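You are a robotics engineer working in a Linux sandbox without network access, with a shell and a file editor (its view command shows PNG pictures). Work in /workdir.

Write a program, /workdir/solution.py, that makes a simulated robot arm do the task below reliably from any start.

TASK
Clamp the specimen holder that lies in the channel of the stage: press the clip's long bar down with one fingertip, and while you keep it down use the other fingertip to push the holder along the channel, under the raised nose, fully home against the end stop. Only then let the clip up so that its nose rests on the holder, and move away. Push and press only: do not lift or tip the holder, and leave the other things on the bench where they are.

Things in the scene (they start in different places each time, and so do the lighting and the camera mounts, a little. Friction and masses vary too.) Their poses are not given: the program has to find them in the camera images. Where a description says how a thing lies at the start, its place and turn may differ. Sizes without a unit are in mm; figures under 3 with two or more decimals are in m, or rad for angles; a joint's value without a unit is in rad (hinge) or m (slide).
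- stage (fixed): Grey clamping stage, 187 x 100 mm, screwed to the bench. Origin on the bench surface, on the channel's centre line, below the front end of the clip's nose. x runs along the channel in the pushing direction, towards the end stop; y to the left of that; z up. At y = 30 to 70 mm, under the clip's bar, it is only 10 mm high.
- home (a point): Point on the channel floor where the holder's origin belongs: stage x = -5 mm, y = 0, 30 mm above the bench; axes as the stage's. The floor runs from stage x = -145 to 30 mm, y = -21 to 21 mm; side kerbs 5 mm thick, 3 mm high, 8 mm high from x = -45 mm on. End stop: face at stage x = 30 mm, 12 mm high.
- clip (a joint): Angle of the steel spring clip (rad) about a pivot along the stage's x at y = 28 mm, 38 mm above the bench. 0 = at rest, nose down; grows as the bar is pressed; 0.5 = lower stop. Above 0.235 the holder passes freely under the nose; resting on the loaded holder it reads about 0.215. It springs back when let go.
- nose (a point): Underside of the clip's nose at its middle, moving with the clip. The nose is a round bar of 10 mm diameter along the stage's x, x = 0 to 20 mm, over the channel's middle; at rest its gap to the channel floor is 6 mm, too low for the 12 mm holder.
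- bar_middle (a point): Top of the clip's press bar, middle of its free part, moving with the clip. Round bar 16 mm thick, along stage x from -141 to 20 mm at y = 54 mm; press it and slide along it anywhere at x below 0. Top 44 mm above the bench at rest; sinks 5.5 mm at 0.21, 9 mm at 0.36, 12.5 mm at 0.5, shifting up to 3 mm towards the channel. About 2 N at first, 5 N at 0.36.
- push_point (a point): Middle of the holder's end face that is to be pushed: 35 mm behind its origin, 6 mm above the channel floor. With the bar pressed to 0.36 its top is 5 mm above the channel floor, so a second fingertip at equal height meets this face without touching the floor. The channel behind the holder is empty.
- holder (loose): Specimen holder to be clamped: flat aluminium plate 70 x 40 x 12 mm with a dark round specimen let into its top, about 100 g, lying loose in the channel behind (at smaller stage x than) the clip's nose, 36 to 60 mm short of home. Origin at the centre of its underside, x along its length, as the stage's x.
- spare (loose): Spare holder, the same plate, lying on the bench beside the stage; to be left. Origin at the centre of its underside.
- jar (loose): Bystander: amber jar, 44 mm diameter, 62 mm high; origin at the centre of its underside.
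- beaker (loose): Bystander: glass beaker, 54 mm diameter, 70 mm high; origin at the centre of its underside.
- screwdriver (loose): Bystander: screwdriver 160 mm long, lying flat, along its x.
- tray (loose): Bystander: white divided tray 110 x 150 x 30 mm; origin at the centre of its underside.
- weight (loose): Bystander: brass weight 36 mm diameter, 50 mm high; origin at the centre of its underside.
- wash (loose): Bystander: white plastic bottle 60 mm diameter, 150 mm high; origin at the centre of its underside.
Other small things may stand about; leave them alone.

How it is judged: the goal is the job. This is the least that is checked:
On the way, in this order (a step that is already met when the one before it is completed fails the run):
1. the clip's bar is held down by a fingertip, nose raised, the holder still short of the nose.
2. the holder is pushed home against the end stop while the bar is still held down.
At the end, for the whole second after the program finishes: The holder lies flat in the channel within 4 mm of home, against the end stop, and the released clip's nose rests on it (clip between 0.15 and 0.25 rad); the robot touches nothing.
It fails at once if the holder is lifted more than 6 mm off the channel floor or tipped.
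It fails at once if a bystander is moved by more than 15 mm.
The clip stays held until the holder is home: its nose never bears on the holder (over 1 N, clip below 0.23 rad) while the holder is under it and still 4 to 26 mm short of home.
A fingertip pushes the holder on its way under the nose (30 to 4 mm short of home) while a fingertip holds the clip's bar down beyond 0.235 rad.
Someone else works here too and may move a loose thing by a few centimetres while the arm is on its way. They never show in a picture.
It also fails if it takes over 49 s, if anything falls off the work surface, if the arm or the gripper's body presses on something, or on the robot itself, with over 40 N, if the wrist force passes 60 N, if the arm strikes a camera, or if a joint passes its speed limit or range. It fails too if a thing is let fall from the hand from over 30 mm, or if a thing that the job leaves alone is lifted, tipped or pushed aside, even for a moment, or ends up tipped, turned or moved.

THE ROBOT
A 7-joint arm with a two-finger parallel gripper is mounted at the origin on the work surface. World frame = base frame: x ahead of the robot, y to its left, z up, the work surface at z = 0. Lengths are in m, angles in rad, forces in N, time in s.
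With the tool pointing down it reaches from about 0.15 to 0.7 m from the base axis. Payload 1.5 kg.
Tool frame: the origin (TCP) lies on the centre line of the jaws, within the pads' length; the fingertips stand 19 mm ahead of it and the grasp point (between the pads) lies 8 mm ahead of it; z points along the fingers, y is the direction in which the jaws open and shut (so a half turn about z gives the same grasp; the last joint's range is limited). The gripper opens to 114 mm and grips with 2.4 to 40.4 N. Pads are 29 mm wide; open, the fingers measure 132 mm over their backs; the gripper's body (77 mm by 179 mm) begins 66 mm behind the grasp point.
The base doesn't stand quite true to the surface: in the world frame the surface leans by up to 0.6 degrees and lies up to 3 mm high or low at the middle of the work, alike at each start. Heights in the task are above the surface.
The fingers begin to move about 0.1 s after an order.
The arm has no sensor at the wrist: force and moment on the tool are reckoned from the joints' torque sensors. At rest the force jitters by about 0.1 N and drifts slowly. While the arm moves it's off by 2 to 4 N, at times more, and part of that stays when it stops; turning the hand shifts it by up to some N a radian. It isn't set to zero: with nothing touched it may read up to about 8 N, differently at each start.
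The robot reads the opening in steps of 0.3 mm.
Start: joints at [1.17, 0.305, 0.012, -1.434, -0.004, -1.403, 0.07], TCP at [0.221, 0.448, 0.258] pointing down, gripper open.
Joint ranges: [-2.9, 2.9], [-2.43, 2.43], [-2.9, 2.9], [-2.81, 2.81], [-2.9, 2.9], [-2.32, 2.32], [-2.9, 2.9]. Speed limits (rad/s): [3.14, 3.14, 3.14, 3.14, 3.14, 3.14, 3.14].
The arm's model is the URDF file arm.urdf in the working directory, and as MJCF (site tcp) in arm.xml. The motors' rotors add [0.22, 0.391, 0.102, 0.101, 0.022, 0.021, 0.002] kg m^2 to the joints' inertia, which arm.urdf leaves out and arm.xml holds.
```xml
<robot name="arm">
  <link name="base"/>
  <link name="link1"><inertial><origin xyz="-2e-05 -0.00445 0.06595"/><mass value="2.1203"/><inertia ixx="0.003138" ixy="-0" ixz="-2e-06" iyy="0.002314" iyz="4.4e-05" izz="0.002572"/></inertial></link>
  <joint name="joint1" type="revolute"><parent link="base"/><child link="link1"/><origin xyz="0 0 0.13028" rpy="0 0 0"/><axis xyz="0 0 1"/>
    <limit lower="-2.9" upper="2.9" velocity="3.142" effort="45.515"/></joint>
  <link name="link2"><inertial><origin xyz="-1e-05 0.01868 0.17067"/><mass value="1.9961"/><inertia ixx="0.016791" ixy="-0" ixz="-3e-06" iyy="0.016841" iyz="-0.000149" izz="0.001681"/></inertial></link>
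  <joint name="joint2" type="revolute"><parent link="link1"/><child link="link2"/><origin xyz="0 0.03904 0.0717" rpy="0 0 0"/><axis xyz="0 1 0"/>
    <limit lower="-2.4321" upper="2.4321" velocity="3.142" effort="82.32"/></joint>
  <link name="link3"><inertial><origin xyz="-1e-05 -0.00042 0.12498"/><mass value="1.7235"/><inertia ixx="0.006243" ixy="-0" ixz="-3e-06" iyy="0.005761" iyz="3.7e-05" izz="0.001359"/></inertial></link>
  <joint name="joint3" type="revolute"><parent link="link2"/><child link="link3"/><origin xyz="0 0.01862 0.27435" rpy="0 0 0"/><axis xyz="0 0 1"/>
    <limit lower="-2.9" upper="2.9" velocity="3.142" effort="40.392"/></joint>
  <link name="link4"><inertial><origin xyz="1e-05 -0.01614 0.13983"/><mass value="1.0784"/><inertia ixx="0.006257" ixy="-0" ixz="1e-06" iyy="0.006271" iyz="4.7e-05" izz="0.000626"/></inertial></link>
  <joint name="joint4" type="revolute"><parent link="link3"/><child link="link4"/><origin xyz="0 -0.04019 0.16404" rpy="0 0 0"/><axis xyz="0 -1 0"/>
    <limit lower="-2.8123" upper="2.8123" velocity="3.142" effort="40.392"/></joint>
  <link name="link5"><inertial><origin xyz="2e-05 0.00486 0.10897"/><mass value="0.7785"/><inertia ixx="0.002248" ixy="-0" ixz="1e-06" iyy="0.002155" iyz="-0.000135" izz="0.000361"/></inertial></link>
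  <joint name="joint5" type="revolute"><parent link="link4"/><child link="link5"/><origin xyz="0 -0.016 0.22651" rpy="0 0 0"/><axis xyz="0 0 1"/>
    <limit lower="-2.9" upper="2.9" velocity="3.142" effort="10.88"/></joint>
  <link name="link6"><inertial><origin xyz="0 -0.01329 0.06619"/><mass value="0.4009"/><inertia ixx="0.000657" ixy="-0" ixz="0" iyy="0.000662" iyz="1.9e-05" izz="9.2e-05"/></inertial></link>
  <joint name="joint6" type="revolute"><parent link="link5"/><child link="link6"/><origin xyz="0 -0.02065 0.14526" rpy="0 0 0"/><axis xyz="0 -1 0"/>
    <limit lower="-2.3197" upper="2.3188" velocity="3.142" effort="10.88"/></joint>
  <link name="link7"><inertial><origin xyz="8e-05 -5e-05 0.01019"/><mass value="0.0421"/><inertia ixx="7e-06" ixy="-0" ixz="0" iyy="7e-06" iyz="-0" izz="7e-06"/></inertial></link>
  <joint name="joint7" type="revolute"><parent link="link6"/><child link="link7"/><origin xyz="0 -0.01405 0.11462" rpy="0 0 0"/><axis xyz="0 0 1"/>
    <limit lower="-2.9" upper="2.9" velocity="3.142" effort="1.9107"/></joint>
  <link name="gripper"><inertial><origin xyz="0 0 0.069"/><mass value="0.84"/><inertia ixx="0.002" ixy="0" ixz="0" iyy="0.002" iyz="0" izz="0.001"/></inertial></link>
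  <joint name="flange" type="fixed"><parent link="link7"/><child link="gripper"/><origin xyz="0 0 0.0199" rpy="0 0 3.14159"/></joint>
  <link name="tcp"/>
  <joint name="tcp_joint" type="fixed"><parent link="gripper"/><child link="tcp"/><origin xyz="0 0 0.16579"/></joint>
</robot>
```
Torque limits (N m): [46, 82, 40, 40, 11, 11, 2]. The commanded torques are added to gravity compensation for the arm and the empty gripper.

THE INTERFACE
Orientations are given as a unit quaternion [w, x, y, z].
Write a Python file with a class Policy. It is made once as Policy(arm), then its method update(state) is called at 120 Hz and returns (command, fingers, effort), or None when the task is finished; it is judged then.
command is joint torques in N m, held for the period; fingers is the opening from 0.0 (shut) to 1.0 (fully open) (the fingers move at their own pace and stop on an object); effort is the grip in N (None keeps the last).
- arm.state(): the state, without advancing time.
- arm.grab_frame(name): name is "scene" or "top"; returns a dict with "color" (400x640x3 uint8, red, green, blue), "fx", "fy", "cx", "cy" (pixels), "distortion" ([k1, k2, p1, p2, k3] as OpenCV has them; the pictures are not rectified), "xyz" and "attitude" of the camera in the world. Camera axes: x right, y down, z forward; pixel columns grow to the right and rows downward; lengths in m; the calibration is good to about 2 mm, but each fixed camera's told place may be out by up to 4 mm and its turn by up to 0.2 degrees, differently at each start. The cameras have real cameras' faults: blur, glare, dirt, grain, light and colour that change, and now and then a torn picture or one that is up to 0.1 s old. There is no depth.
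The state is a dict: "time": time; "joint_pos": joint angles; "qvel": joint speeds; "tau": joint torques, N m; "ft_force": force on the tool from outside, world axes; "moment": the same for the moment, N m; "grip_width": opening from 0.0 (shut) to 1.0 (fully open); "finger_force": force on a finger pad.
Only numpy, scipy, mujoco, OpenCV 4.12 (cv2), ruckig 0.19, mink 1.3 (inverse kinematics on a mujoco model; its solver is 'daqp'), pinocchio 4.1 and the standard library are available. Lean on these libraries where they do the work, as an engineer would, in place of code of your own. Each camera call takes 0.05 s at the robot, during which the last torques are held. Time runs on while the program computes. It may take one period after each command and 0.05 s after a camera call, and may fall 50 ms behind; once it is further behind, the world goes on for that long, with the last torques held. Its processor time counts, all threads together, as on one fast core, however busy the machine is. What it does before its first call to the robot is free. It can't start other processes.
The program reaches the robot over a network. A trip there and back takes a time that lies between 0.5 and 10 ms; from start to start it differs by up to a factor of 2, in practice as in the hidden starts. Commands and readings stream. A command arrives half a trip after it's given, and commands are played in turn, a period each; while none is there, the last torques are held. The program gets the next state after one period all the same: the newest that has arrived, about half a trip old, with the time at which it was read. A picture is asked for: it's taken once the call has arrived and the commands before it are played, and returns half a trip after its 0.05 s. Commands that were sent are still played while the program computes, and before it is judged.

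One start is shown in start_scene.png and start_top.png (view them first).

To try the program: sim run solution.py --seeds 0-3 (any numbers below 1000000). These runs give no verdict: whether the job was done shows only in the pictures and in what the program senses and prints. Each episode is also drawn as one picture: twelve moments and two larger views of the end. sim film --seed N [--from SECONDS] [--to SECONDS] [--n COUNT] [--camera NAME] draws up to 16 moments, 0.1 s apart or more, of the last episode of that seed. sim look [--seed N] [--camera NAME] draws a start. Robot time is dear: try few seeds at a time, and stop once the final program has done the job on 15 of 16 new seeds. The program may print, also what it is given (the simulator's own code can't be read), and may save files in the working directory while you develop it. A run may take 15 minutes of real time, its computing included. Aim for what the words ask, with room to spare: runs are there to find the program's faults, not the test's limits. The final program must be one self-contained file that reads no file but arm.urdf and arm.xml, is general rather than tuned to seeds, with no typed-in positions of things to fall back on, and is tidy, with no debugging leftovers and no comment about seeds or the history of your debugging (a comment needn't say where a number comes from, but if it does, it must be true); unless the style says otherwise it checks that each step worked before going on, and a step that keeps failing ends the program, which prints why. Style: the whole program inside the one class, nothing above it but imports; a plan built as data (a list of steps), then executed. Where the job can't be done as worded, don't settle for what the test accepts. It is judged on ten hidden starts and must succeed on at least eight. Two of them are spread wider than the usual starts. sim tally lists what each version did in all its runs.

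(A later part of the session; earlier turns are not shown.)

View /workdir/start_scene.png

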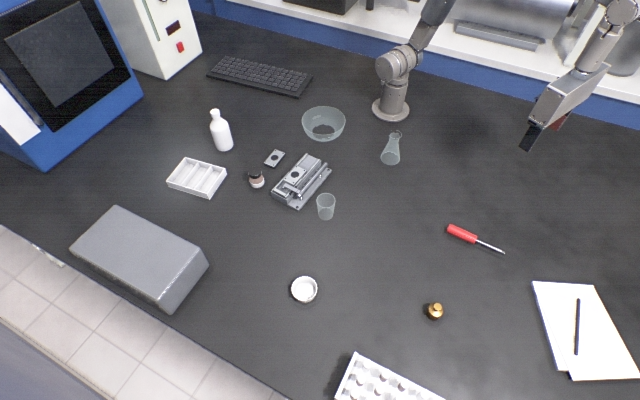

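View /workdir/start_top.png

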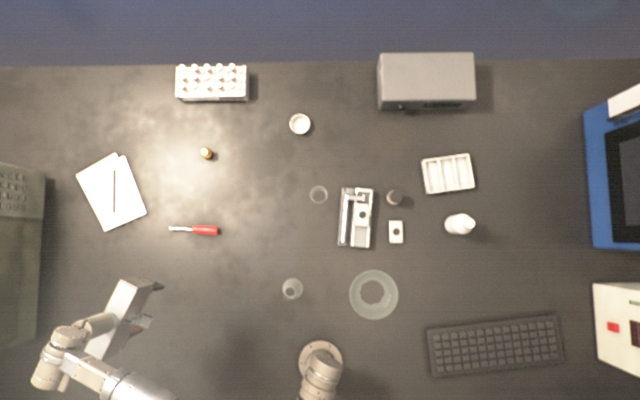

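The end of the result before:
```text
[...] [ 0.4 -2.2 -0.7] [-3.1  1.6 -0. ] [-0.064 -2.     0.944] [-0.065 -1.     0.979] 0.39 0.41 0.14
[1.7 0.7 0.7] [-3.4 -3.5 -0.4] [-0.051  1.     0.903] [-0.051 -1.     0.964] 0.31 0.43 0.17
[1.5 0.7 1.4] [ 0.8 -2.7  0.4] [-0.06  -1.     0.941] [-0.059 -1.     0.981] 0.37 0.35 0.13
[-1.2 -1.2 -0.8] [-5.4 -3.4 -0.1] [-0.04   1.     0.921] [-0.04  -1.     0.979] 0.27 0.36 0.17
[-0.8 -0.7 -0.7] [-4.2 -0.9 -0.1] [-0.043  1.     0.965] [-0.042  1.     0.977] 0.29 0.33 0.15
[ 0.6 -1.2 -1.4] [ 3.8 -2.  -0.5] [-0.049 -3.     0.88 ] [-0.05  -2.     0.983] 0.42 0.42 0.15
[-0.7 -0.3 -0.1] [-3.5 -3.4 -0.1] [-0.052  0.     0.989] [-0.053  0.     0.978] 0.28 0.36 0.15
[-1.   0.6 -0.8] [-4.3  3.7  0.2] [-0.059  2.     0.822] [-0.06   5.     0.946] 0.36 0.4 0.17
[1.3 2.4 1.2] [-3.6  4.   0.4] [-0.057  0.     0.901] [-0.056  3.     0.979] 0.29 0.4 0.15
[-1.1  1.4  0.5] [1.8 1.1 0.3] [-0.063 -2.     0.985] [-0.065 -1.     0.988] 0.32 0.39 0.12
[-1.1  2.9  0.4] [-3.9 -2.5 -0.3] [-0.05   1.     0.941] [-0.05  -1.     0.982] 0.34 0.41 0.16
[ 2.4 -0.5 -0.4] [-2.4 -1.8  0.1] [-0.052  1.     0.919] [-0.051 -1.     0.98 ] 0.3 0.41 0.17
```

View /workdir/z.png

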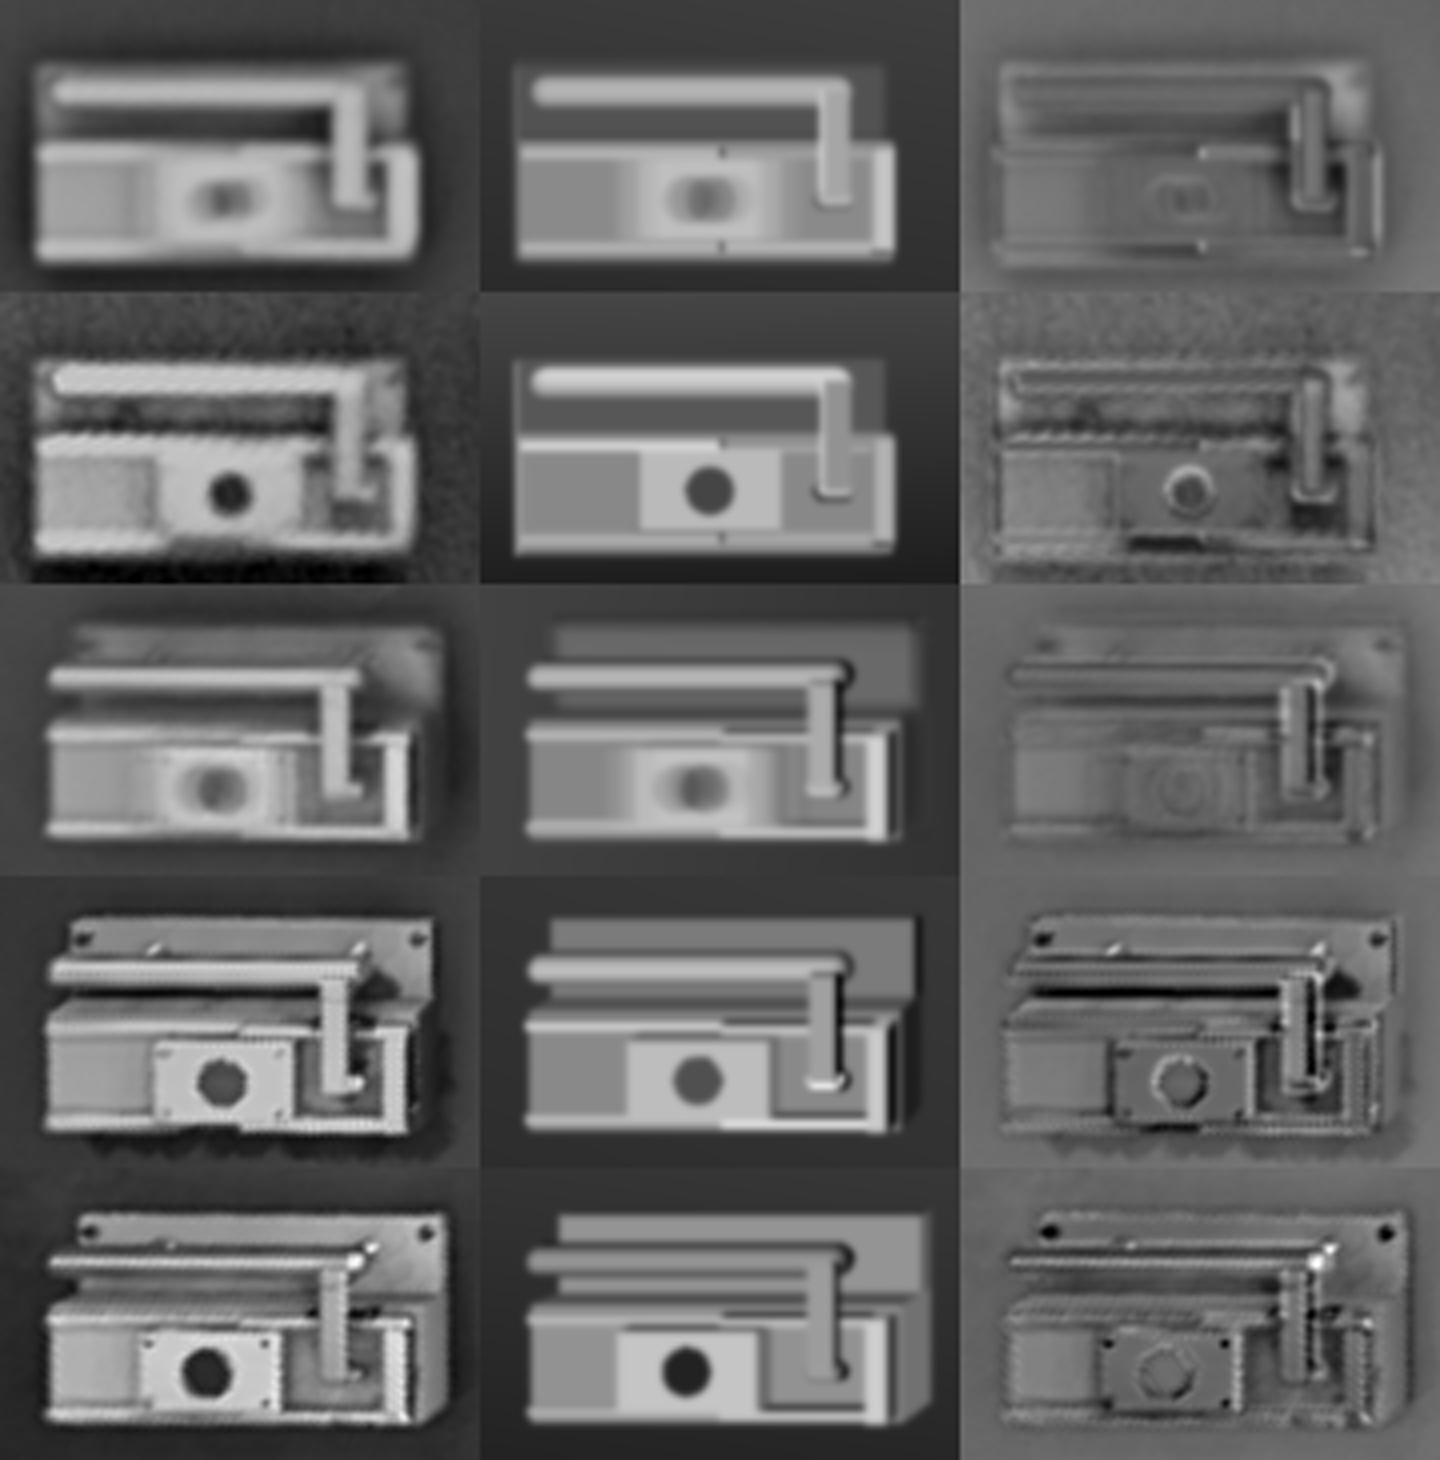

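```bash
cd /workdir; cat > solution.py <<'E'
from collections import deque

import cv2
import mink
import mujoco
import numpy as np
import ruckig
from scipy.optimize import least_squares
from scipy.spatial.transform import Rotation


class Policy:
    """Clamps the holder: one fingertip holds the clip's bar down, the other pushes.

    The cameras find the stage to within some millimetres; touching the channel
    floor and the side of the bar gives the height and the side offset closely.
    The plan is a list of steps. A step is a generator that yields once a
    period and raises Policy.Failed if its check does not hold.
    Lengths are in m. A "place" is the point midway between the fingertips,
    in the stage's frame.
    """

    class Failed(Exception):
        """A step did not do what it should."""

    PERIOD = 1 / 120
    TIME_LIMIT = 47.0
    TRIES = 3

    # Gripper.
    TIP_AHEAD = 0.019
    FULL_OPENING = 0.114
    FINGER_THICKNESS = 0.009
    FINGER_HALF_WIDTH = 0.0145
    GRIP_EFFORT = 40.0

    # Stage, clip and holder, in the stage's frame.
    FLOOR_Z = 0.030
    HOME_X = -0.005
    HOLDER_HALF_LENGTH = 0.035
    HOLDER_TOP_Z = 0.042
    SPECIMEN_RADIUS = 0.0115
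    BAR_NEAR_SIDE_Y = 0.046
    BAR_PRESSED_Y = 0.052
    BAR_TOP_Z = 0.044
    # Boxes as (x from, x to, y from, y to, z from, z to), in mm.
    STAGE_BOXES = (
        (-145, 42, 30, 70, 0, 10),  # low plate under the bar
        (-145, 42, -30, 30, 0, 30),  # channel block
        (-145, -45, 21, 26, 30, 33),  # low kerbs
        (-145, -45, -26, -21, 30, 33),
        (-45, 30, 21, 26, 30, 38),  # high kerbs
        (-45, 30, -26, -21, 30, 38),
        (30, 41, -26, 26, 30, 42),  # end stop
        (2, 16, -2, 54, 43, 46),  # clip's arm
    )

    # Fingertip heights, speeds and forces.
    TRAVEL_Z = 0.22
    HOVER_Z = 0.085
    CLEAR_Z = 0.054
    PRESS_Z = 0.0342
    GAP_BEHIND_HOLDER = 0.012
    FAST, MEDIUM, PUSH_SPEED, TOUCH_SPEED = 0.35, 0.06, 0.02, 0.010
    TOUCH_FORCE = 5.0
    END_STOP_FORCE = 9.0
    GUARD_FORCE = 25.0

    # Joint servo: gains per unit of inertia, and a stiffness added to them.
    KP, KD = 500.0, 34.0
    EXTRA_KP = np.array([0, 0, 30, 0, 10, 10, 2.0])
    INTEGRAL_RATE = 5.0
    TORQUE_LIMITS = np.array([46, 82, 40, 40, 11, 11, 2.0])

    # Vision.
    CAMERAS = ("top", "scene")
    VIEW_Z = 0.036
    MIN_STAGE_MATCH = 0.35
    MIN_SPECIMEN_MATCH = 0.65

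    def __init__(self, arm):
        self.arm = arm
        self.model = mujoco.MjModel.from_xml_path("arm.xml")
        self.model.opt.gravity[:] = 0
        self.data = mujoco.MjData(self.model)
        self.ik = mink.Configuration(self.model)
        self.tool_task = mink.FrameTask("tcp", "site", position_cost=1.0, orientation_cost=0.5)
        self.posture_task = mink.PostureTask(self.model, cost=[0, 0, 0.01, 0, 0, 0, 0])
        self.ik_limits = [mink.ConfigurationLimit(self.model)]
        self.stage_model = self.build_stage_model()
        self.stage_data = mujoco.MjData(self.stage_model)

        self.state = None
        self.forces = deque(maxlen=6)
        self.integral = np.zeros(7)
        self.opening = self.FULL_OPENING
        self.stage_in_view = {}  # camera name -> stage's (x, y, yaw) as that camera has it
        self.origin = np.zeros(3)
        self.yaw = 0.0
        self.holder_x = None

        # (name, step, what to do before the step is tried again)
        self.plan = [
            ("find the stage", self.find_stage, self.pause),
            ("move over the channel", self.move_over_channel, self.pause),
            ("touch the channel floor", self.touch_floor, self.rise),
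            ("touch the side of the bar", self.touch_bar, self.rise),
            ("press the bar", self.press_bar, self.rise),
            ("push the holder home", self.push_home, self.back_off),
            ("let the clip up", self.release_clip, self.pause),
            ("move away", self.move_away, self.pause),
            ("check the holder", self.check_home, self.pause),
        ]
        self.execution = self.execute()

    def update(self, state):
        first = self.state is None
        self.observe(state)
        if first:
            self.start_reference()
        try:
            next(self.execution)
        except StopIteration:
            return None
        if state["time"] > self.TIME_LIMIT:
            print("Stopped: out of time.")
            return None
        return self.servo(), self.opening / self.FULL_OPENING, self.GRIP_EFFORT

    def execute(self):
        for name, step, recover in self.plan:
            for attempt in range(1, self.TRIES + 1):
                try:
                    yield from step()
                    break
                except self.Failed as reason:
                    print(f"Step '{name}' failed (try {attempt}): {reason}.")
                    yield from recover()
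            else:
                print(f"Stopped: could not {name}.")
                return
        print("Done: the holder is home and clamped.")

    def require(self, condition, reason):
        if not condition:
            raise self.Failed(reason)

    # ---------------------------------------------------------------- steps

    def find_stage(self):
        yield from self.pause(0.3)
        views = {}
        for camera in self.CAMERAS:
            views[camera] = yield from self.photograph(camera)
        rough = yield from self.search_stage(views.values())
        poses, weights = [], []
        for camera, view in views.items():
            pose = yield from self.fit_stage(view, rough)
            _, y, match = self.find_specimen(view, pose)
            if match > self.MIN_SPECIMEN_MATCH and abs(y) < 0.004:
                self.stage_in_view[camera] = pose
                poses.append(pose)
        self.require(poses, "no holder is seen in the stage's channel")
        self.require(np.all(np.ptp(poses, axis=0) < [0.02, 0.02, 0.05]), "the cameras disagree")
        x, y, self.yaw = np.mean(poses, axis=0)
        self.origin = np.array([x, y, 0.0])

    def move_over_channel(self):
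        self.opening = 0.0
        yield from self.move([-0.12, 0, self.TRAVEL_Z], self.FAST)
        yield from self.move([-0.12, 0, self.HOVER_Z], self.FAST, self.unexpected_contact())
        self.require(self.place()[2] < self.HOVER_Z + 0.01, "something is in the way")

    def touch_floor(self):
        x = yield from self.entry_x()
        yield from self.set_opening(0.0)
        yield from self.travel([x, 0, self.CLEAR_Z])
        contact = yield from self.touch([x, 0, self.FLOOR_Z - 0.015])
        error = contact[2] - self.FLOOR_Z
        self.require(abs(error) < 0.012, f"met something {error * 1e3:.0f} mm above the floor")
        self.shift_stage([0, 0, error])
        yield from self.move([x, 0, self.FLOOR_Z + 0.0055], self.MEDIUM)

    def touch_bar(self):
        x, z = self.goal()[0], self.FLOOR_Z + 0.0055
        expected = self.BAR_NEAR_SIDE_Y - self.FINGER_THICKNESS
        yield from self.travel([x, expected - 0.018, z])
        contact = yield from self.touch([x, expected + 0.015, z])
        self.shift_stage([0, contact[1] - expected, 0])
        yield from self.move([x, expected - 0.006, z], self.MEDIUM)
        yield from self.rise()

    def press_bar(self):
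        y = self.BAR_PRESSED_Y / 2
        yield from self.set_opening(self.BAR_PRESSED_Y - self.FINGER_THICKNESS)
        x = yield from self.entry_x()
        yield from self.travel([x, y, self.CLEAR_Z])
        yield from self.move([x, y, self.PRESS_Z], self.TOUCH_SPEED, self.unexpected_contact())
        yield from self.pause(0.3)

    def push_home(self):
        _, y, z = self.goal()
        expected = self.HOME_X - self.HOLDER_HALF_LENGTH - self.FINGER_HALF_WIDTH
        yield from self.move([expected - 0.02, y, z], self.PUSH_SPEED, self.unexpected_contact())
        contact = yield from self.touch([expected + 0.016, y, z], self.END_STOP_FORCE)
        yield from self.pause(0.3)

    def release_clip(self):
        yield from self.back_off()
        x, y, _ = self.goal()
        yield from self.move([x, y, self.BAR_TOP_Z], self.TOUCH_SPEED)

    def move_away(self):
        x, y, _ = self.goal()
        yield from self.move([x, y, self.HOVER_Z], self.MEDIUM)
        yield from self.move([x - 0.05, y, self.TRAVEL_Z], self.FAST)

    def check_home(self):
        yield from self.look_for_holder()

    def rise(self):
        x, y, z = self.goal()
        yield from self.move([x, y, max(z, self.CLEAR_Z)], self.MEDIUM)

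    def back_off(self):
        yield from self.move(self.goal() - [0.005, 0, 0], self.TOUCH_SPEED)

    def pause(self, seconds=0.2):
        for _ in range(round(seconds / self.PERIOD)):
            yield

    def entry_x(self):
        """Looks afresh at the holder; gives the x at which a finger goes down behind it."""
        holder_x = yield from self.look_for_holder()
        return holder_x - self.HOLDER_HALF_LENGTH - self.GAP_BEHIND_HOLDER - self.FINGER_HALF_WIDTH

    def set_opening(self, width):
        self.opening = width
        for _ in range(round(2.0 / self.PERIOD)):
            if abs(self.state["grip_width"] * self.FULL_OPENING - width) < 0.001:
                return
            yield
        raise self.Failed("the fingers did not reach their opening")

    # --------------------------------------------------------------- motion

    def stage_axes(self):
        c, s = np.cos(self.yaw), np.sin(self.yaw)
        return np.array([[c, -s, 0], [s, c, 0], [0, 0, 1]])

    def shift_stage(self, offset):
        self.origin = self.origin + self.stage_axes() @ offset

    def place(self):
        """Where the fingertips are."""
        return (self.tip - self.origin) @ self.stage_axes()

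    def goal(self):
        """Where the fingertips are told to be."""
        return (self.reference[:3] - self.origin) @ self.stage_axes()

    def force(self):
        """Smoothed force on the tool along the stage's axes, not zeroed."""
        return np.mean(self.forces, axis=0) @ self.stage_axes()

    def unexpected_contact(self):
        rest = self.force()
        return lambda: np.linalg.norm(self.force() - rest) > self.GUARD_FORCE

    def move(self, place, speed, stop=None):
        """Goes straight to a place, jaws across the channel. True if stop() ended it early."""
        yaw = self.reference[3] + (self.yaw - self.reference[3] + np.pi / 2) % np.pi - np.pi / 2
        generator = ruckig.Ruckig(4, self.PERIOD)
        given, result = ruckig.InputParameter(4), ruckig.OutputParameter(4)
        given.synchronization = ruckig.Synchronization.Phase
        given.current_position = self.reference
        given.target_position = [*(self.origin + self.stage_axes() @ place), yaw]
        given.max_velocity = [speed] * 3 + [1.0]
        given.max_acceleration = [0.7] * 3 + [2.0]
        given.max_jerk = [4.0] * 3 + [12.0]
        stopped = False
        while generator.update(given, result) == ruckig.Result.Working:
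            result.pass_to_input(given)
            self.reference = np.array(result.new_position)
            yield
            if not stopped and stop and stop():
                stopped = True
                given.control_interface = ruckig.ControlInterface.Velocity
        return stopped

    def travel(self, place):
        """A move through what should be free space."""
        blocked = yield from self.move(place, self.MEDIUM, self.unexpected_contact())
        self.require(not blocked, "something is in the way")

    def touch(self, limit, threshold=TOUCH_FORCE):
        """Creeps towards limit until something resists; gives the place where it did."""
        start = self.goal()
        direction = (limit - start) / np.linalg.norm(limit - start)
        resistance = deque(maxlen=round(0.6 / self.PERIOD))

        def met():
            if (self.goal() - start) @ direction < 0.003:
                return False
            resistance.append(-self.force() @ direction)
            return resistance[-1] - min(resistance) > threshold

        self.require((yield from self.move(limit, self.TOUCH_SPEED, met)), "nothing was met")
        return self.place()

    def observe(self, state):
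        self.state = state
        self.forces.append(state["ft_force"])
        self.data.qpos[:] = state["joint_pos"]
        self.data.qvel[:] = state["qvel"]
        mujoco.mj_forward(self.model, self.data)
        tcp = self.data.site("tcp")
        self.tool_axes = tcp.xmat.reshape(3, 3)
        self.tip = tcp.xpos + self.TIP_AHEAD * self.tool_axes[:, 2]

    def start_reference(self):
        """The reference is the fingertips' world position and the hand's yaw."""
        self.reference = np.append(self.tip, np.arctan2(self.tool_axes[1, 0], self.tool_axes[0, 0]))
        self.ik.update(self.data.qpos)
        self.posture_task.set_target(self.data.qpos)
        self.joint_speed = np.zeros(7)
        for _ in range(10):
            self.follow_reference()

    def follow_reference(self):
        down = mink.SO3.from_z_radians(self.reference[3]) @ mink.SO3.from_x_radians(np.pi)
        tcp = self.reference[:3] + [0, 0, self.TIP_AHEAD]
        self.tool_task.set_target(mink.SE3.from_rotation_and_translation(down, tcp))
        speed = mink.solve_ik(self.ik, [self.tool_task, self.posture_task], self.PERIOD,
                              "daqp", damping=1e-6, limits=self.ik_limits)
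        self.ik.integrate_inplace(speed, self.PERIOD)
        return speed

    def servo(self):
        error = self.ik.q - self.data.qpos
        speed = self.follow_reference()
        acceleration = (speed - self.joint_speed) / self.PERIOD
        self.joint_speed = speed
        inertia = np.zeros((7, 7))
        mujoco.mj_fullM(self.model, self.data, inertia)
        spring = self.KP * inertia @ error + self.EXTRA_KP * error
        bound = 0.2 * self.TORQUE_LIMITS
        self.integral = np.clip(self.integral + self.INTEGRAL_RATE * self.PERIOD * spring, -bound, bound)
        torque = inertia @ (acceleration + self.KD * (speed - self.data.qvel))
        torque += spring + self.integral + self.data.qfrc_bias
        return np.clip(torque, -self.TORQUE_LIMITS, self.TORQUE_LIMITS)

    # --------------------------------------------------------------- vision

    def photograph(self, camera):
        """A frame with "grey" added: the median of three pictures, against grain and tears."""
        pictures = []
        for _ in range(3):
            yield from self.pause(0.05)
            frame = self.arm.grab_frame(camera)
            pictures.append(cv2.cvtColor(frame["color"], cv2.COLOR_RGB2GRAY))
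        return dict(frame, grey=np.sort(pictures, axis=0)[1].astype(np.float32))

    @staticmethod
    def rectify(view, pose, xs, ys, z):
        """Samples a view on the grid xs, ys of a level plane, in the frame at pose (x, y, yaw)."""
        to_camera = Rotation.from_quat(np.roll(view["attitude"], -1)).inv()
        axes = (to_camera * Rotation.from_euler("z", pose[2])).as_matrix()
        origin = to_camera.apply(np.array([pose[0], pose[1], z]) - view["xyz"])
        grid = np.array([[xs[1] - xs[0], 0, xs[0]], [0, ys[1] - ys[0], ys[0]], [0, 0, 1]])
        grid_to_ray = np.column_stack([axes[:, :2], origin]) @ grid
        lens = np.array([[view["fx"], 0, view["cx"]], [0, view["fy"], view["cy"]], [0, 0, 1]])
        maps = cv2.initUndistortRectifyMap(lens, np.asarray(view["distortion"]), np.linalg.inv(grid_to_ray),
                                           np.eye(3), (len(xs), len(ys)), cv2.CV_32FC1)
        return cv2.remap(view["grey"], *maps, cv2.INTER_CUBIC, borderMode=cv2.BORDER_REPLICATE)

    def search_stage(self, views):
        """Rough (x, y, yaw) of the stage: the best match of a sketch of it over the arm's reach."""
        cell, half = 0.004, 32
        centre = np.array([-0.05, 0.02])
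        xs, ys = np.arange(0.05, 0.9, cell), np.arange(-0.6, 0.6, cell)

        def band_pass(image):
            return cv2.GaussianBlur(image, (0, 0), 0.8) - cv2.GaussianBlur(image, (0, 0), 4.5)

        benches = [band_pass(self.rectify(view, (0, 0, 0), xs, ys, self.VIEW_Z)) for view in views]
        offsets = np.stack(np.meshgrid(*[np.arange(-half, half + 1) * cell] * 2), axis=-1)
        patches = ((-145, 42, -30, 70, 0.4), (-145, 42, -30, 30, 0.8), (-145, 0, 31, 45, 0.1),
                   (-5, 30, -21, 21, 0.4), (-141, 20, 46, 62, 0.9), (2, 16, 0, 54, 0.9))
        best_match, best_pose = -1.0, None
        for yaw in np.radians(np.arange(-180, 180, 4)):
            turn = Rotation.from_euler("z", yaw).as_matrix()[:2, :2]
            x, y = np.moveaxis(offsets @ turn + centre, -1, 0) * 1e3
            sketch = np.zeros(x.shape, np.float32)
            for x0, x1, y0, y1, brightness in patches:
                sketch[(x0 < x) & (x < x1) & (y0 < y) & (y < y1)] = brightness
            sketch = band_pass(sketch)
            # The dilation allows for the cameras' disagreeing by a cell.
            matches = [cv2.dilate(cv2.matchTemplate(bench, sketch, cv2.TM_CCOEFF_NORMED), None)
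                       for bench in benches]
            _, match, _, (column, row) = cv2.minMaxLoc(np.mean(matches, axis=0))
            if match > best_match:
                middle = np.array([xs[column + half], ys[row + half]])
                best_match, best_pose = match, np.append(middle - turn @ centre, yaw)
            yield
        self.require(best_match > self.MIN_STAGE_MATCH, "nothing looks like the stage")
        self.dbg=best_match
        return best_pose

    def build_stage_model(self):
        boxes = ""
        for box in self.STAGE_BOXES:
            low, high = np.reshape(box, (3, 2)).T / 1e3
            boxes += '<geom type="box" pos="%g %g %g" size="%g %g %g"/>' % (*(low + high) / 2, *(high - low) / 2)
        return mujoco.MjModel.from_xml_string(f"""
            <mujoco><worldbody>
              <geom type="plane" size="0 0 1"/>
              {boxes}
              <geom name="bar" type="capsule" fromto="-.133 .054 .036 .012 .054 .036" size=".008"/>
              <geom name="nose" type="capsule" fromto=".005 0 .041 .015 0 .041" size=".005"/>
              <body name="holder" mocap="true">
                <geom type="box" pos="0 0 .036" size=".035 .02 .006"/>
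                <geom type="cylinder" pos="0 0 .042" size="{self.SPECIMEN_RADIUS} .0003"/>
              </body>
            </worldbody></mujoco>""")

    def face_pictures(self, view, pose, holder_x, xs, ys):
        """Orthonormal basis of the rectified pictures the stage gives if each face has any brightness."""
        model, data = self.stage_model, self.stage_data
        data.mocap_pos[0] = holder_x, 0, 0
        mujoco.mj_forward(model, data)
        x, y = np.meshgrid(xs, ys)
        eye = Rotation.from_euler("z", -pose[2]).apply(view["xyz"] - np.array([pose[0], pose[1], 0]))
        rays = np.stack([x, y, np.full_like(x, self.VIEW_Z)], axis=-1) - eye
        rays /= np.linalg.norm(rays, axis=-1, keepdims=True)
        geoms, normals = np.zeros(x.shape, np.int32), np.zeros(rays.shape)
        mujoco.mj_multiRay(model, data, eye, rays.ravel(), None, True, -1, geoms.ravel(),
                           np.zeros(x.size), normals.ravel(), x.size, 10.0)
        faces = [(geoms == 0) * shade for shade in (1, x, y)]
        for geom in range(1, model.ngeom):
            if model.geom_type[geom] == mujoco.mjtGeom.mjGEOM_CAPSULE:
                shades = (1, normals[..., 1], normals[..., 2])
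            else:
                shades = np.moveaxis(abs(normals) > 0.9, -1, 0)
            faces += [(geoms == geom) * shade for shade in shades]
        columns = [cv2.GaussianBlur(face.astype(np.float32), (0, 0), 1.8)[::2, ::2].ravel()
                   for face in faces if np.count_nonzero(face) > 20]
        return np.linalg.qr(np.column_stack(columns))[0]

    def fit_stage(self, view, pose):
        """Refines the stage's (x, y, yaw) until its model best explains the view."""
        xs, ys = np.arange(-0.165, 0.075, 0.001), np.arange(-0.045, 0.1, 0.001)
        units = np.array([0.001, 0.001, 0.01])

        def misfit(change):
            seen = self.rectify(view, pose + change * units, xs[::2], ys[::2], self.VIEW_Z).ravel()
            seen = seen / (seen.std() + 1e-6)
            return seen - faces @ (faces.T @ seen)

        def slopes(change):
            return np.column_stack([misfit(change + d) - misfit(change - d) for d in np.eye(3) / 2])

        for _ in range(3):
            # The specimen lies on the channel's centre line, which gives the fit a good start.
            holder_x, holder_y, _ = self.find_specimen(view, pose)
            pose = pose + holder_y * np.array([-np.sin(pose[2]), np.cos(pose[2]), 0])
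            faces = self.face_pictures(view, pose, holder_x, xs, ys)
            yield from self.pause(0.05)
            fit = least_squares(misfit, np.zeros(3), slopes, loss="soft_l1", f_scale=0.2, max_nfev=12, xtol=0.01)
            pose = pose + fit.x * units
            yield from self.pause(0.05)
        return pose

    def find_specimen(self, view, pose):
        """(x, y, match) of the holder's dark specimen in the channel."""
        half = 17
        xs, ys = np.arange(-0.135, 0.03, 0.001), np.arange(-0.027, 0.0275, 0.001)
        distance = np.hypot(*np.meshgrid(*[np.arange(-half, half + 1) * 0.001] * 2))
        disc = cv2.GaussianBlur((distance > self.SPECIMEN_RADIUS).astype(np.float32), (0, 0), 2)
        channel = self.rectify(view, pose, xs, ys, self.HOLDER_TOP_Z)
        _, match, _, (column, row) = cv2.minMaxLoc(cv2.matchTemplate(channel, disc, cv2.TM_CCOEFF_NORMED))
        return xs[column + half], ys[row + half], match

    def look_for_holder(self):
        """The holder's x in the channel, from the first camera that has a clear view of it."""
        for camera, pose in reversed(self.stage_in_view.items()):
            view = yield from self.photograph(camera)
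            x, y, match = self.find_specimen(view, pose)
            print('holder',camera,round(x,4),round(y,4),round(match,2))
            if match > self.MIN_SPECIMEN_MATCH and abs(y) < 0.004:
                return x
        raise self.Failed("the holder is not seen")
E
cat > vt.py <<'E'
import sys,pickle,glob,numpy as np,time,cv2
from solution import Policy
cv2.setNumThreads(1)
class A:
    def __init__(s,fr): s.fr=fr; s.i={'top':0,'scene':0}
    def grab_frame(s,n):
        l=[f for f in s.fr if f['name']==n][:3]; s.i[n]+=1; return l[s.i[n]%3]
def run(g):
    mx=0
    try:
        while 1:
            t=time.process_time(); next(g); mx=max(mx,time.process_time()-t)
    except StopIteration as e: return e.value,mx
if __name__=='__main__':
  for fn in sorted(glob.glob(sys.argv[1] if len(sys.argv)>1 else 'data/cap*.pkl')):
    fr=pickle.load(open(fn,'rb')); fr=fr['frames'] if isinstance(fr,dict) else fr
    p=Policy(A(fr)); t=time.process_time()
    V=[run(p.photograph(c))[0] for c in p.CAMERAS]
    r,m1=run(p.search_stage(V)); t1=time.process_time()-t
    F=[run(p.fit_stage(v,r)) for v in V]; u=[1e3,1e3,57.3]
    print(round(getattr(p,'dbg',0),2),np.round(r,3),np.round((F[0][0]-r)*u,1),np.round((F[0][0]-F[1][0])*u,1),[np.round(p.find_specimen(v,f[0]),3) for v,f in zip(V,F)],'%.2f %.3f %.3f'%(t1,m1,F[0][1]))
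E
OMP_NUM_THREADS=1 python vt.py
```

```text
0.69 [ 0.637  0.035 -0.279] [ 1.7 -2.4 -0.2] [ 2.4 -3.3  0.3] [array([-0.05 , -0.002,  0.981]), array([-0.052, -0.001,  0.975])] 0.17 0.007 0.022
0.63 [ 0.653 -0.136  0.07 ] [-2.6 -5.7 -0.9] [-1.4 -3.1 -0.3] [array([-0.063, -0.002,  0.989]), array([-0.063, -0.001,  0.97 ])] 0.17 0.005 0.023
0.72 [0.616 0.026 0.349] [ 1.9  3.1 -1.6] [-5.2  4.7  0.2] [array([-0.058, -0.001,  0.962]), array([-0.056, -0.002,  0.97 ])] 0.16 0.005 0.029
0.65 [ 0.654 -0.108 -0.349] [4.5 3.5 0.8] [5.2 2.6 0.4] [array([-0.042,  0.   ,  0.988]), array([-0.046, -0.002,  0.961])] 0.17 0.005 0.017
0.73 [ 0.605  0.001 -0.14 ] [ 3.9  2.4 -0.7] [-2.3  1.5  0. ] [array([-0.063, -0.001,  0.964]), array([-0.063, -0.001,  0.974])] 0.17 0.005 0.024
0.63 [ 0.649 -0.065 -0.279] [ 3.9 -0.9 -1.3] [-6.3 -2.5 -0.4] [array([-0.047,  0.001,  0.921]), array([-0.05 , -0.001,  0.97 ])] 0.16 0.006 0.023
0.62 [ 0.555  0.054 -0.209] [2.  0.3 1.4] [ 0.8 -3.   0.4] [array([-0.06 , -0.001,  0.953]), array([-0.058, -0.001,  0.973])] 0.17 0.005 0.019
0.65 [ 0.566  0.021 -0.07 ] [ 0.6 -0.1 -0.8] [-5.4 -3.1 -0.1] [array([-0.04 ,  0.001,  0.937]), array([-0.04 , -0.001,  0.982])] 0.16 0.005 0.017
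0.75 [0.667 0.219 0.209] [ 0.6  2.5 -0.7] [-5.5 -1.2 -0.1] [array([-0.042,  0.001,  0.975]), array([-0.043,  0.001,  0.982])] 0.17 0.006 0.020
0.73 [ 0.571 -0.121  0.209] [ 5.3 -0.2 -1.4] [ 4.1 -1.9 -0.5] [array([-0.049, -0.003,  0.899]), array([-0.049, -0.002,  0.977])] 0.16 0.005 0.026
0.63 [ 0.699  0.002 -0.209] [-0.2 -3.6 -2.2] [-6.1 -4.3  0.1] [array([-0.049,  0.   ,  0.99 ]), array([-0.053, -0.001,  0.972])] 0.16 0.005 0.019
0.62 [ 0.518  0.088 -0.349] [3.3 6.7 1.2] [-7.  -0.8 -0.2] [array([-0.059,  0.002,  0.846]), array([-0.061,  0.   ,  0.957])] 0.16 0.005 0.021
0.68 [ 0.519  0.15  -0.209] [ 4.3  0.6 -0.8] [-3.8 -0.8  0.3] [array([-0.057,  0.   ,  0.92 ]), array([-0.055, -0.001,  0.971])] 0.16 0.005 0.018
0.67 [ 0.613 -0.003 -0.14 ] [ 5.   2.6 -1.6] [1.5 1.1 0.2] [array([-0.062, -0.002,  0.988]), array([-0.064, -0.001,  0.985])] 0.16 0.006 0.021
0.66 [ 0.576 -0.117  0.279] [ 2.8  2.4 -1.6] [-3.1 -2.4 -0.2] [array([-0.051,  0.001,  0.956]), array([-0.049, -0.001,  0.971])] 0.16 0.005 0.024
0.62 [ 0.566 -0.024 -0.349] [6.  3.9 1.6] [-2.1 -1.9  0.1] [array([-0.052,  0.001,  0.933]), array([-0.05 , -0.002,  0.973])] 0.17 0.006 0.024
```

```bash
cd /workdir; python - <<'E'
s=open('solution.py').read()
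s=s.replace('''              <body name="holder" mocap="true">
                <geom type="box" pos="0 0 .036" size=".035 .02 .006"/>
                <geom type="cylinder" pos="0 0 .042" size="{self.SPECIMEN_RADIUS} .0003"/>
              </body>
''','')
s=s.replace('''    def face_pictures(self, view, pose, holder_x, xs, ys):
        """Orthonormal basis of the rectified pictures the stage gives if each face has any brightness."""
        model, data = self.stage_model, self.stage_data
        data.mocap_pos[0] = holder_x, 0, 0
        mujoco.mj_forward(model, data)
''','''    def face_pictures(self, view, pose, xs, ys):
        """One blurred, rectified picture for each face of the stage, with that face alone lit."""
        model, data = self.stage_model, self.stage_data
        mujoco.mj_forward(model, data)
''')
s=s.replace('''        columns = [cv2.GaussianBlur(face.astype(np.float32), (0, 0), 1.8)[::2, ::2].ravel()
                   for face in faces if np.count_nonzero(face) > 20]
        return np.linalg.qr(np.column_stack(columns))[0]
''','''        return np.dstack([cv2.GaussianBlur(face.astype(np.float32), (0, 0), 1.8)
                          for face in faces if np.count_nonzero(face) > 20])
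''')
a=s.index('    def fit_stage'); b=s.index('    def find_specimen')
s=s[:a]+'''    def fit_stage(self, view, pose):
        """Refines the stage's (x, y, yaw) until its faces, each of any brightness, best explain the view."""
        fine_xs, fine_ys = np.arange(-0.165, 0.075, 0.001), np.arange(-0.045, 0.1, 0.001)
        xs, ys = fine_xs[::2], fine_ys[::2]
        units = np.array([0.001, 0.001, 0.01])

        def misfit(change):
            seen = self.rectify(view, pose + change * units, xs, ys, self.VIEW_Z)[used]
            seen = seen / (seen.std() + 1e-6)
            return seen - basis @ (basis.T @ seen)

        def slopes(change):
            return np.column_stack([misfit(change + d) - misfit(change - d) for d in np.eye(3) / 2])

        for _ in range(2):
            # The specimen marks the channel's centre line; the holder is left out of the fit.
            holder_x, holder_y, _ = self.find_specimen(view, pose)
            pose = pose + holder_y * np.array([-np.sin(pose[2]), np.cos(pose[2]), 0])
            used = ~np.outer(abs(ys) < 0.032, abs(xs - holder_x) < self.HOLDER_HALF_LENGTH + 0.008)
            basis = orth(self.face_pictures(view, pose, fine_xs, fine_ys)[::2, ::2][used], rcond=1e-4)
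            yield from self.pause(0.05)
            fit = least_squares(misfit, np.zeros(3), slopes, loss="soft_l1", f_scale=0.2, max_nfev=20, xtol=0.005)
            pose = pose + fit.x * units
            yield from self.pause(0.05)
        return pose

'''+s[b:]
s=s.replace('from scipy.optimize','from scipy.linalg import orth\nfrom scipy.optimize')
open('solution.py','w').write(s)
E
OMP_NUM_THREADS=1 python vt.py
cat > wrap.txt <<'E'


import pickle, time as _t
_Base = Policy
class _Arm:
    def __init__(s, a): s.a=a; s.fr=[]
    def grab_frame(s, n):
        f=s.a.grab_frame(n); s.fr.append(dict(f,name=n)); return f
class Policy(_Base):
    def __init__(s, arm):
        super().__init__(_Arm(arm)); s.L=[]; s.cur=''
        def w(n,f):
            def g():
                s.cur=n; t=s.state['time']
                yield from f()
                print('  %5.1f %s'%(s.state['time'],n), (s.origin*1e3).round(1), (s.place()*1e3).round(1))
            return g
        s.plan=[(n,w(n,f),r) for n,f,r in s.plan]
    def update(s, st):
        o=super().update(st)
        if o is None:
            fn='data/run_%d.pkl'%_t.time_ns(); print(fn); pickle.dump(dict(log=s.L,frames=s.arm.fr,views=s.stage_in_view),open(fn,'wb'))
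        else: s.L.append(dict(st,step=s.cur,cmd=o[0],qref=s.ik.q.copy(),ref=s.reference.copy(),tip=s.tip.copy(),yaw=s.yaw,origin=s.origin.copy(),integ=s.integral.copy()))
        return o
E
cat > go.sh <<'E'
cat solution.py wrap.txt > dev.py; sim run dev.py --seeds $1
E
sh go.sh 0
```

```text
0.69 [ 0.637  0.035 -0.279] [ 2.9 -1.1  0.2] [ 3.9 -2.   0.7] [array([-0.051, -0.003,  0.981]), array([-0.051, -0.001,  0.979])] 0.16 0.007 0.019
0.63 [ 0.653 -0.136  0.07 ] [-2.4 -6.  -0.8] [-0.7 -0.3  0. ] [array([-0.063, -0.001,  0.988]), array([-0.062,  0.002,  0.967])] 0.15 0.005 0.023
0.72 [0.616 0.026 0.349] [ 2.1  3.7 -1.4] [-6.1  4.9  0.3] [array([-0.058, -0.001,  0.962]), array([-0.057, -0.002,  0.968])] 0.15 0.005 0.018
0.65 [ 0.654 -0.108 -0.349] [7.8 2.5 0.9] [8.9 1.9 0.5] [array([-0.046,  0.   ,  0.99 ]), array([-0.046, -0.001,  0.961])] 0.15 0.005 0.021
0.73 [ 0.605  0.001 -0.14 ] [ 4.3  2.8 -0.6] [-2.4  3.1  0.2] [array([-0.063, -0.002,  0.96 ]), array([-0.064,  0.   ,  0.975])] 0.15 0.005 0.018
0.63 [ 0.649 -0.065 -0.279] [ 7.4 -2.  -1.3] [-2.8 -3.8 -0.3] [array([-0.051,  0.001,  0.921]), array([-0.05 , -0.002,  0.971])] 0.15 0.005 0.030
0.62 [ 0.555  0.054 -0.209] [2.  1.2 1.6] [ 1.1 -2.1  0.6] [array([-0.06 , -0.001,  0.953]), array([-0.058, -0.001,  0.974])] 0.15 0.005 0.020
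0.65 [ 0.566  0.021 -0.07 ] [ 1.   0.2 -0.7] [-6.  -2.9 -0.1] [array([-0.04 ,  0.001,  0.935]), array([-0.041, -0.001,  0.982])] 0.15 0.005 0.016
0.75 [0.667 0.219 0.209] [ 1.9  2.7 -0.8] [-5.  -1.3 -0.2] [array([-0.043,  0.001,  0.974]), array([-0.044,  0.001,  0.984])] 0.16 0.005 0.015
0.73 [ 0.571 -0.121  0.209] [ 5.5  0.6 -1.1] [ 4.8 -0.8 -0.1] [array([-0.049, -0.003,  0.899]), array([-0.049, -0.001,  0.977])] 0.15 0.005 0.037
0.63 [ 0.699  0.002 -0.209] [ 1.8 -3.8 -2.2] [-3.9 -4.3  0.2] [array([-0.051,  0.   ,  0.991]), array([-0.052, -0.001,  0.971])] 0.16 0.005 0.025
0.62 [ 0.518  0.088 -0.349] [3.4 6.9 1.2] [-7.  -0.6 -0.3] [array([-0.06 ,  0.002,  0.846]), array([-0.061,  0.   ,  0.957])] 0.15 0.005 0.013
0.68 [ 0.519  0.15  -0.209] [ 4.3  0.7 -0.9] [-5.  -0.6  0.1] [array([-0.057,  0.   ,  0.921]), array([-0.056, -0.001,  0.968])] 0.15 0.005 0.014
0.67 [ 0.613 -0.003 -0.14 ] [ 5.3  3.  -1.5] [2.6 2.4 0.2] [array([-0.063, -0.002,  0.99 ]), array([-0.063,  0.   ,  0.983])] 0.15 0.005 0.016
0.66 [ 0.576 -0.117  0.279] [ 3.1  2.3 -1.6] [-3.  -3.1 -0.3] [array([-0.051,  0.001,  0.958]), array([-0.05 , -0.002,  0.974])] 0.15 0.005 0.013
0.62 [ 0.566 -0.024 -0.349] [5.9 3.7 1.5] [-4.2 -1.6 -0. ] [array([-0.052,  0.001,  0.933]), array([-0.052, -0.002,  0.974])] 0.15 0.005 0.015
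seed 0: ran (31.24 s, 0.14 s of it while the program computed)
  peaks (forces smoothed over 0.04 s; joint_speed as a share of its limit): {'wrist_N': 19.44, 'joint_speed': 0.82}
  printed:
        2.1 find the stage [ 657.4 -106.2    0. ] [-597.9  380.2  234.3]
        5.3 move over the channel [ 657.4 -106.2    0. ] [-118.8   -0.7   84.6]
    holder scene -0.046 -0.001 0.97
        9.6 touch the channel floor [ 657.4 -106.2   -2. ] [-107.5    0.3   30.1]
       13.6 touch the side of the bar [ 656.9 -107.6   -2. ] [-108.3   28.8   52. ]
    holder scene -0.045 -0.001 0.96
       17.2 press the bar [ 656.9 -107.6   -2. ] [-106.1   26.    34.3]
    Step 'push the holder home' failed (try 1): nothing was met.
       25.9 push the holder home [ 656.9 -107.6   -2. ] [-56.6  39.1  32.7]
       27.5 let the clip up [ 656.9 -107.6   -2. ] [-69.   31.   43.5]
       29.5 move away [ 656.9 -107.6   -2. ] [-119.4   30.1  220. ]
    holder scene -0.008 -0.002 0.87
       29.8 check the holder [ 656.9 -107.6   -2. ] [-121.    27.7  220.5]
    Done: the holder is home and clamped.
    data/run_1799221384337628110.pkl
seed 0 drawn, picture: /workdir/pics/film_17_0.png
1 run
```

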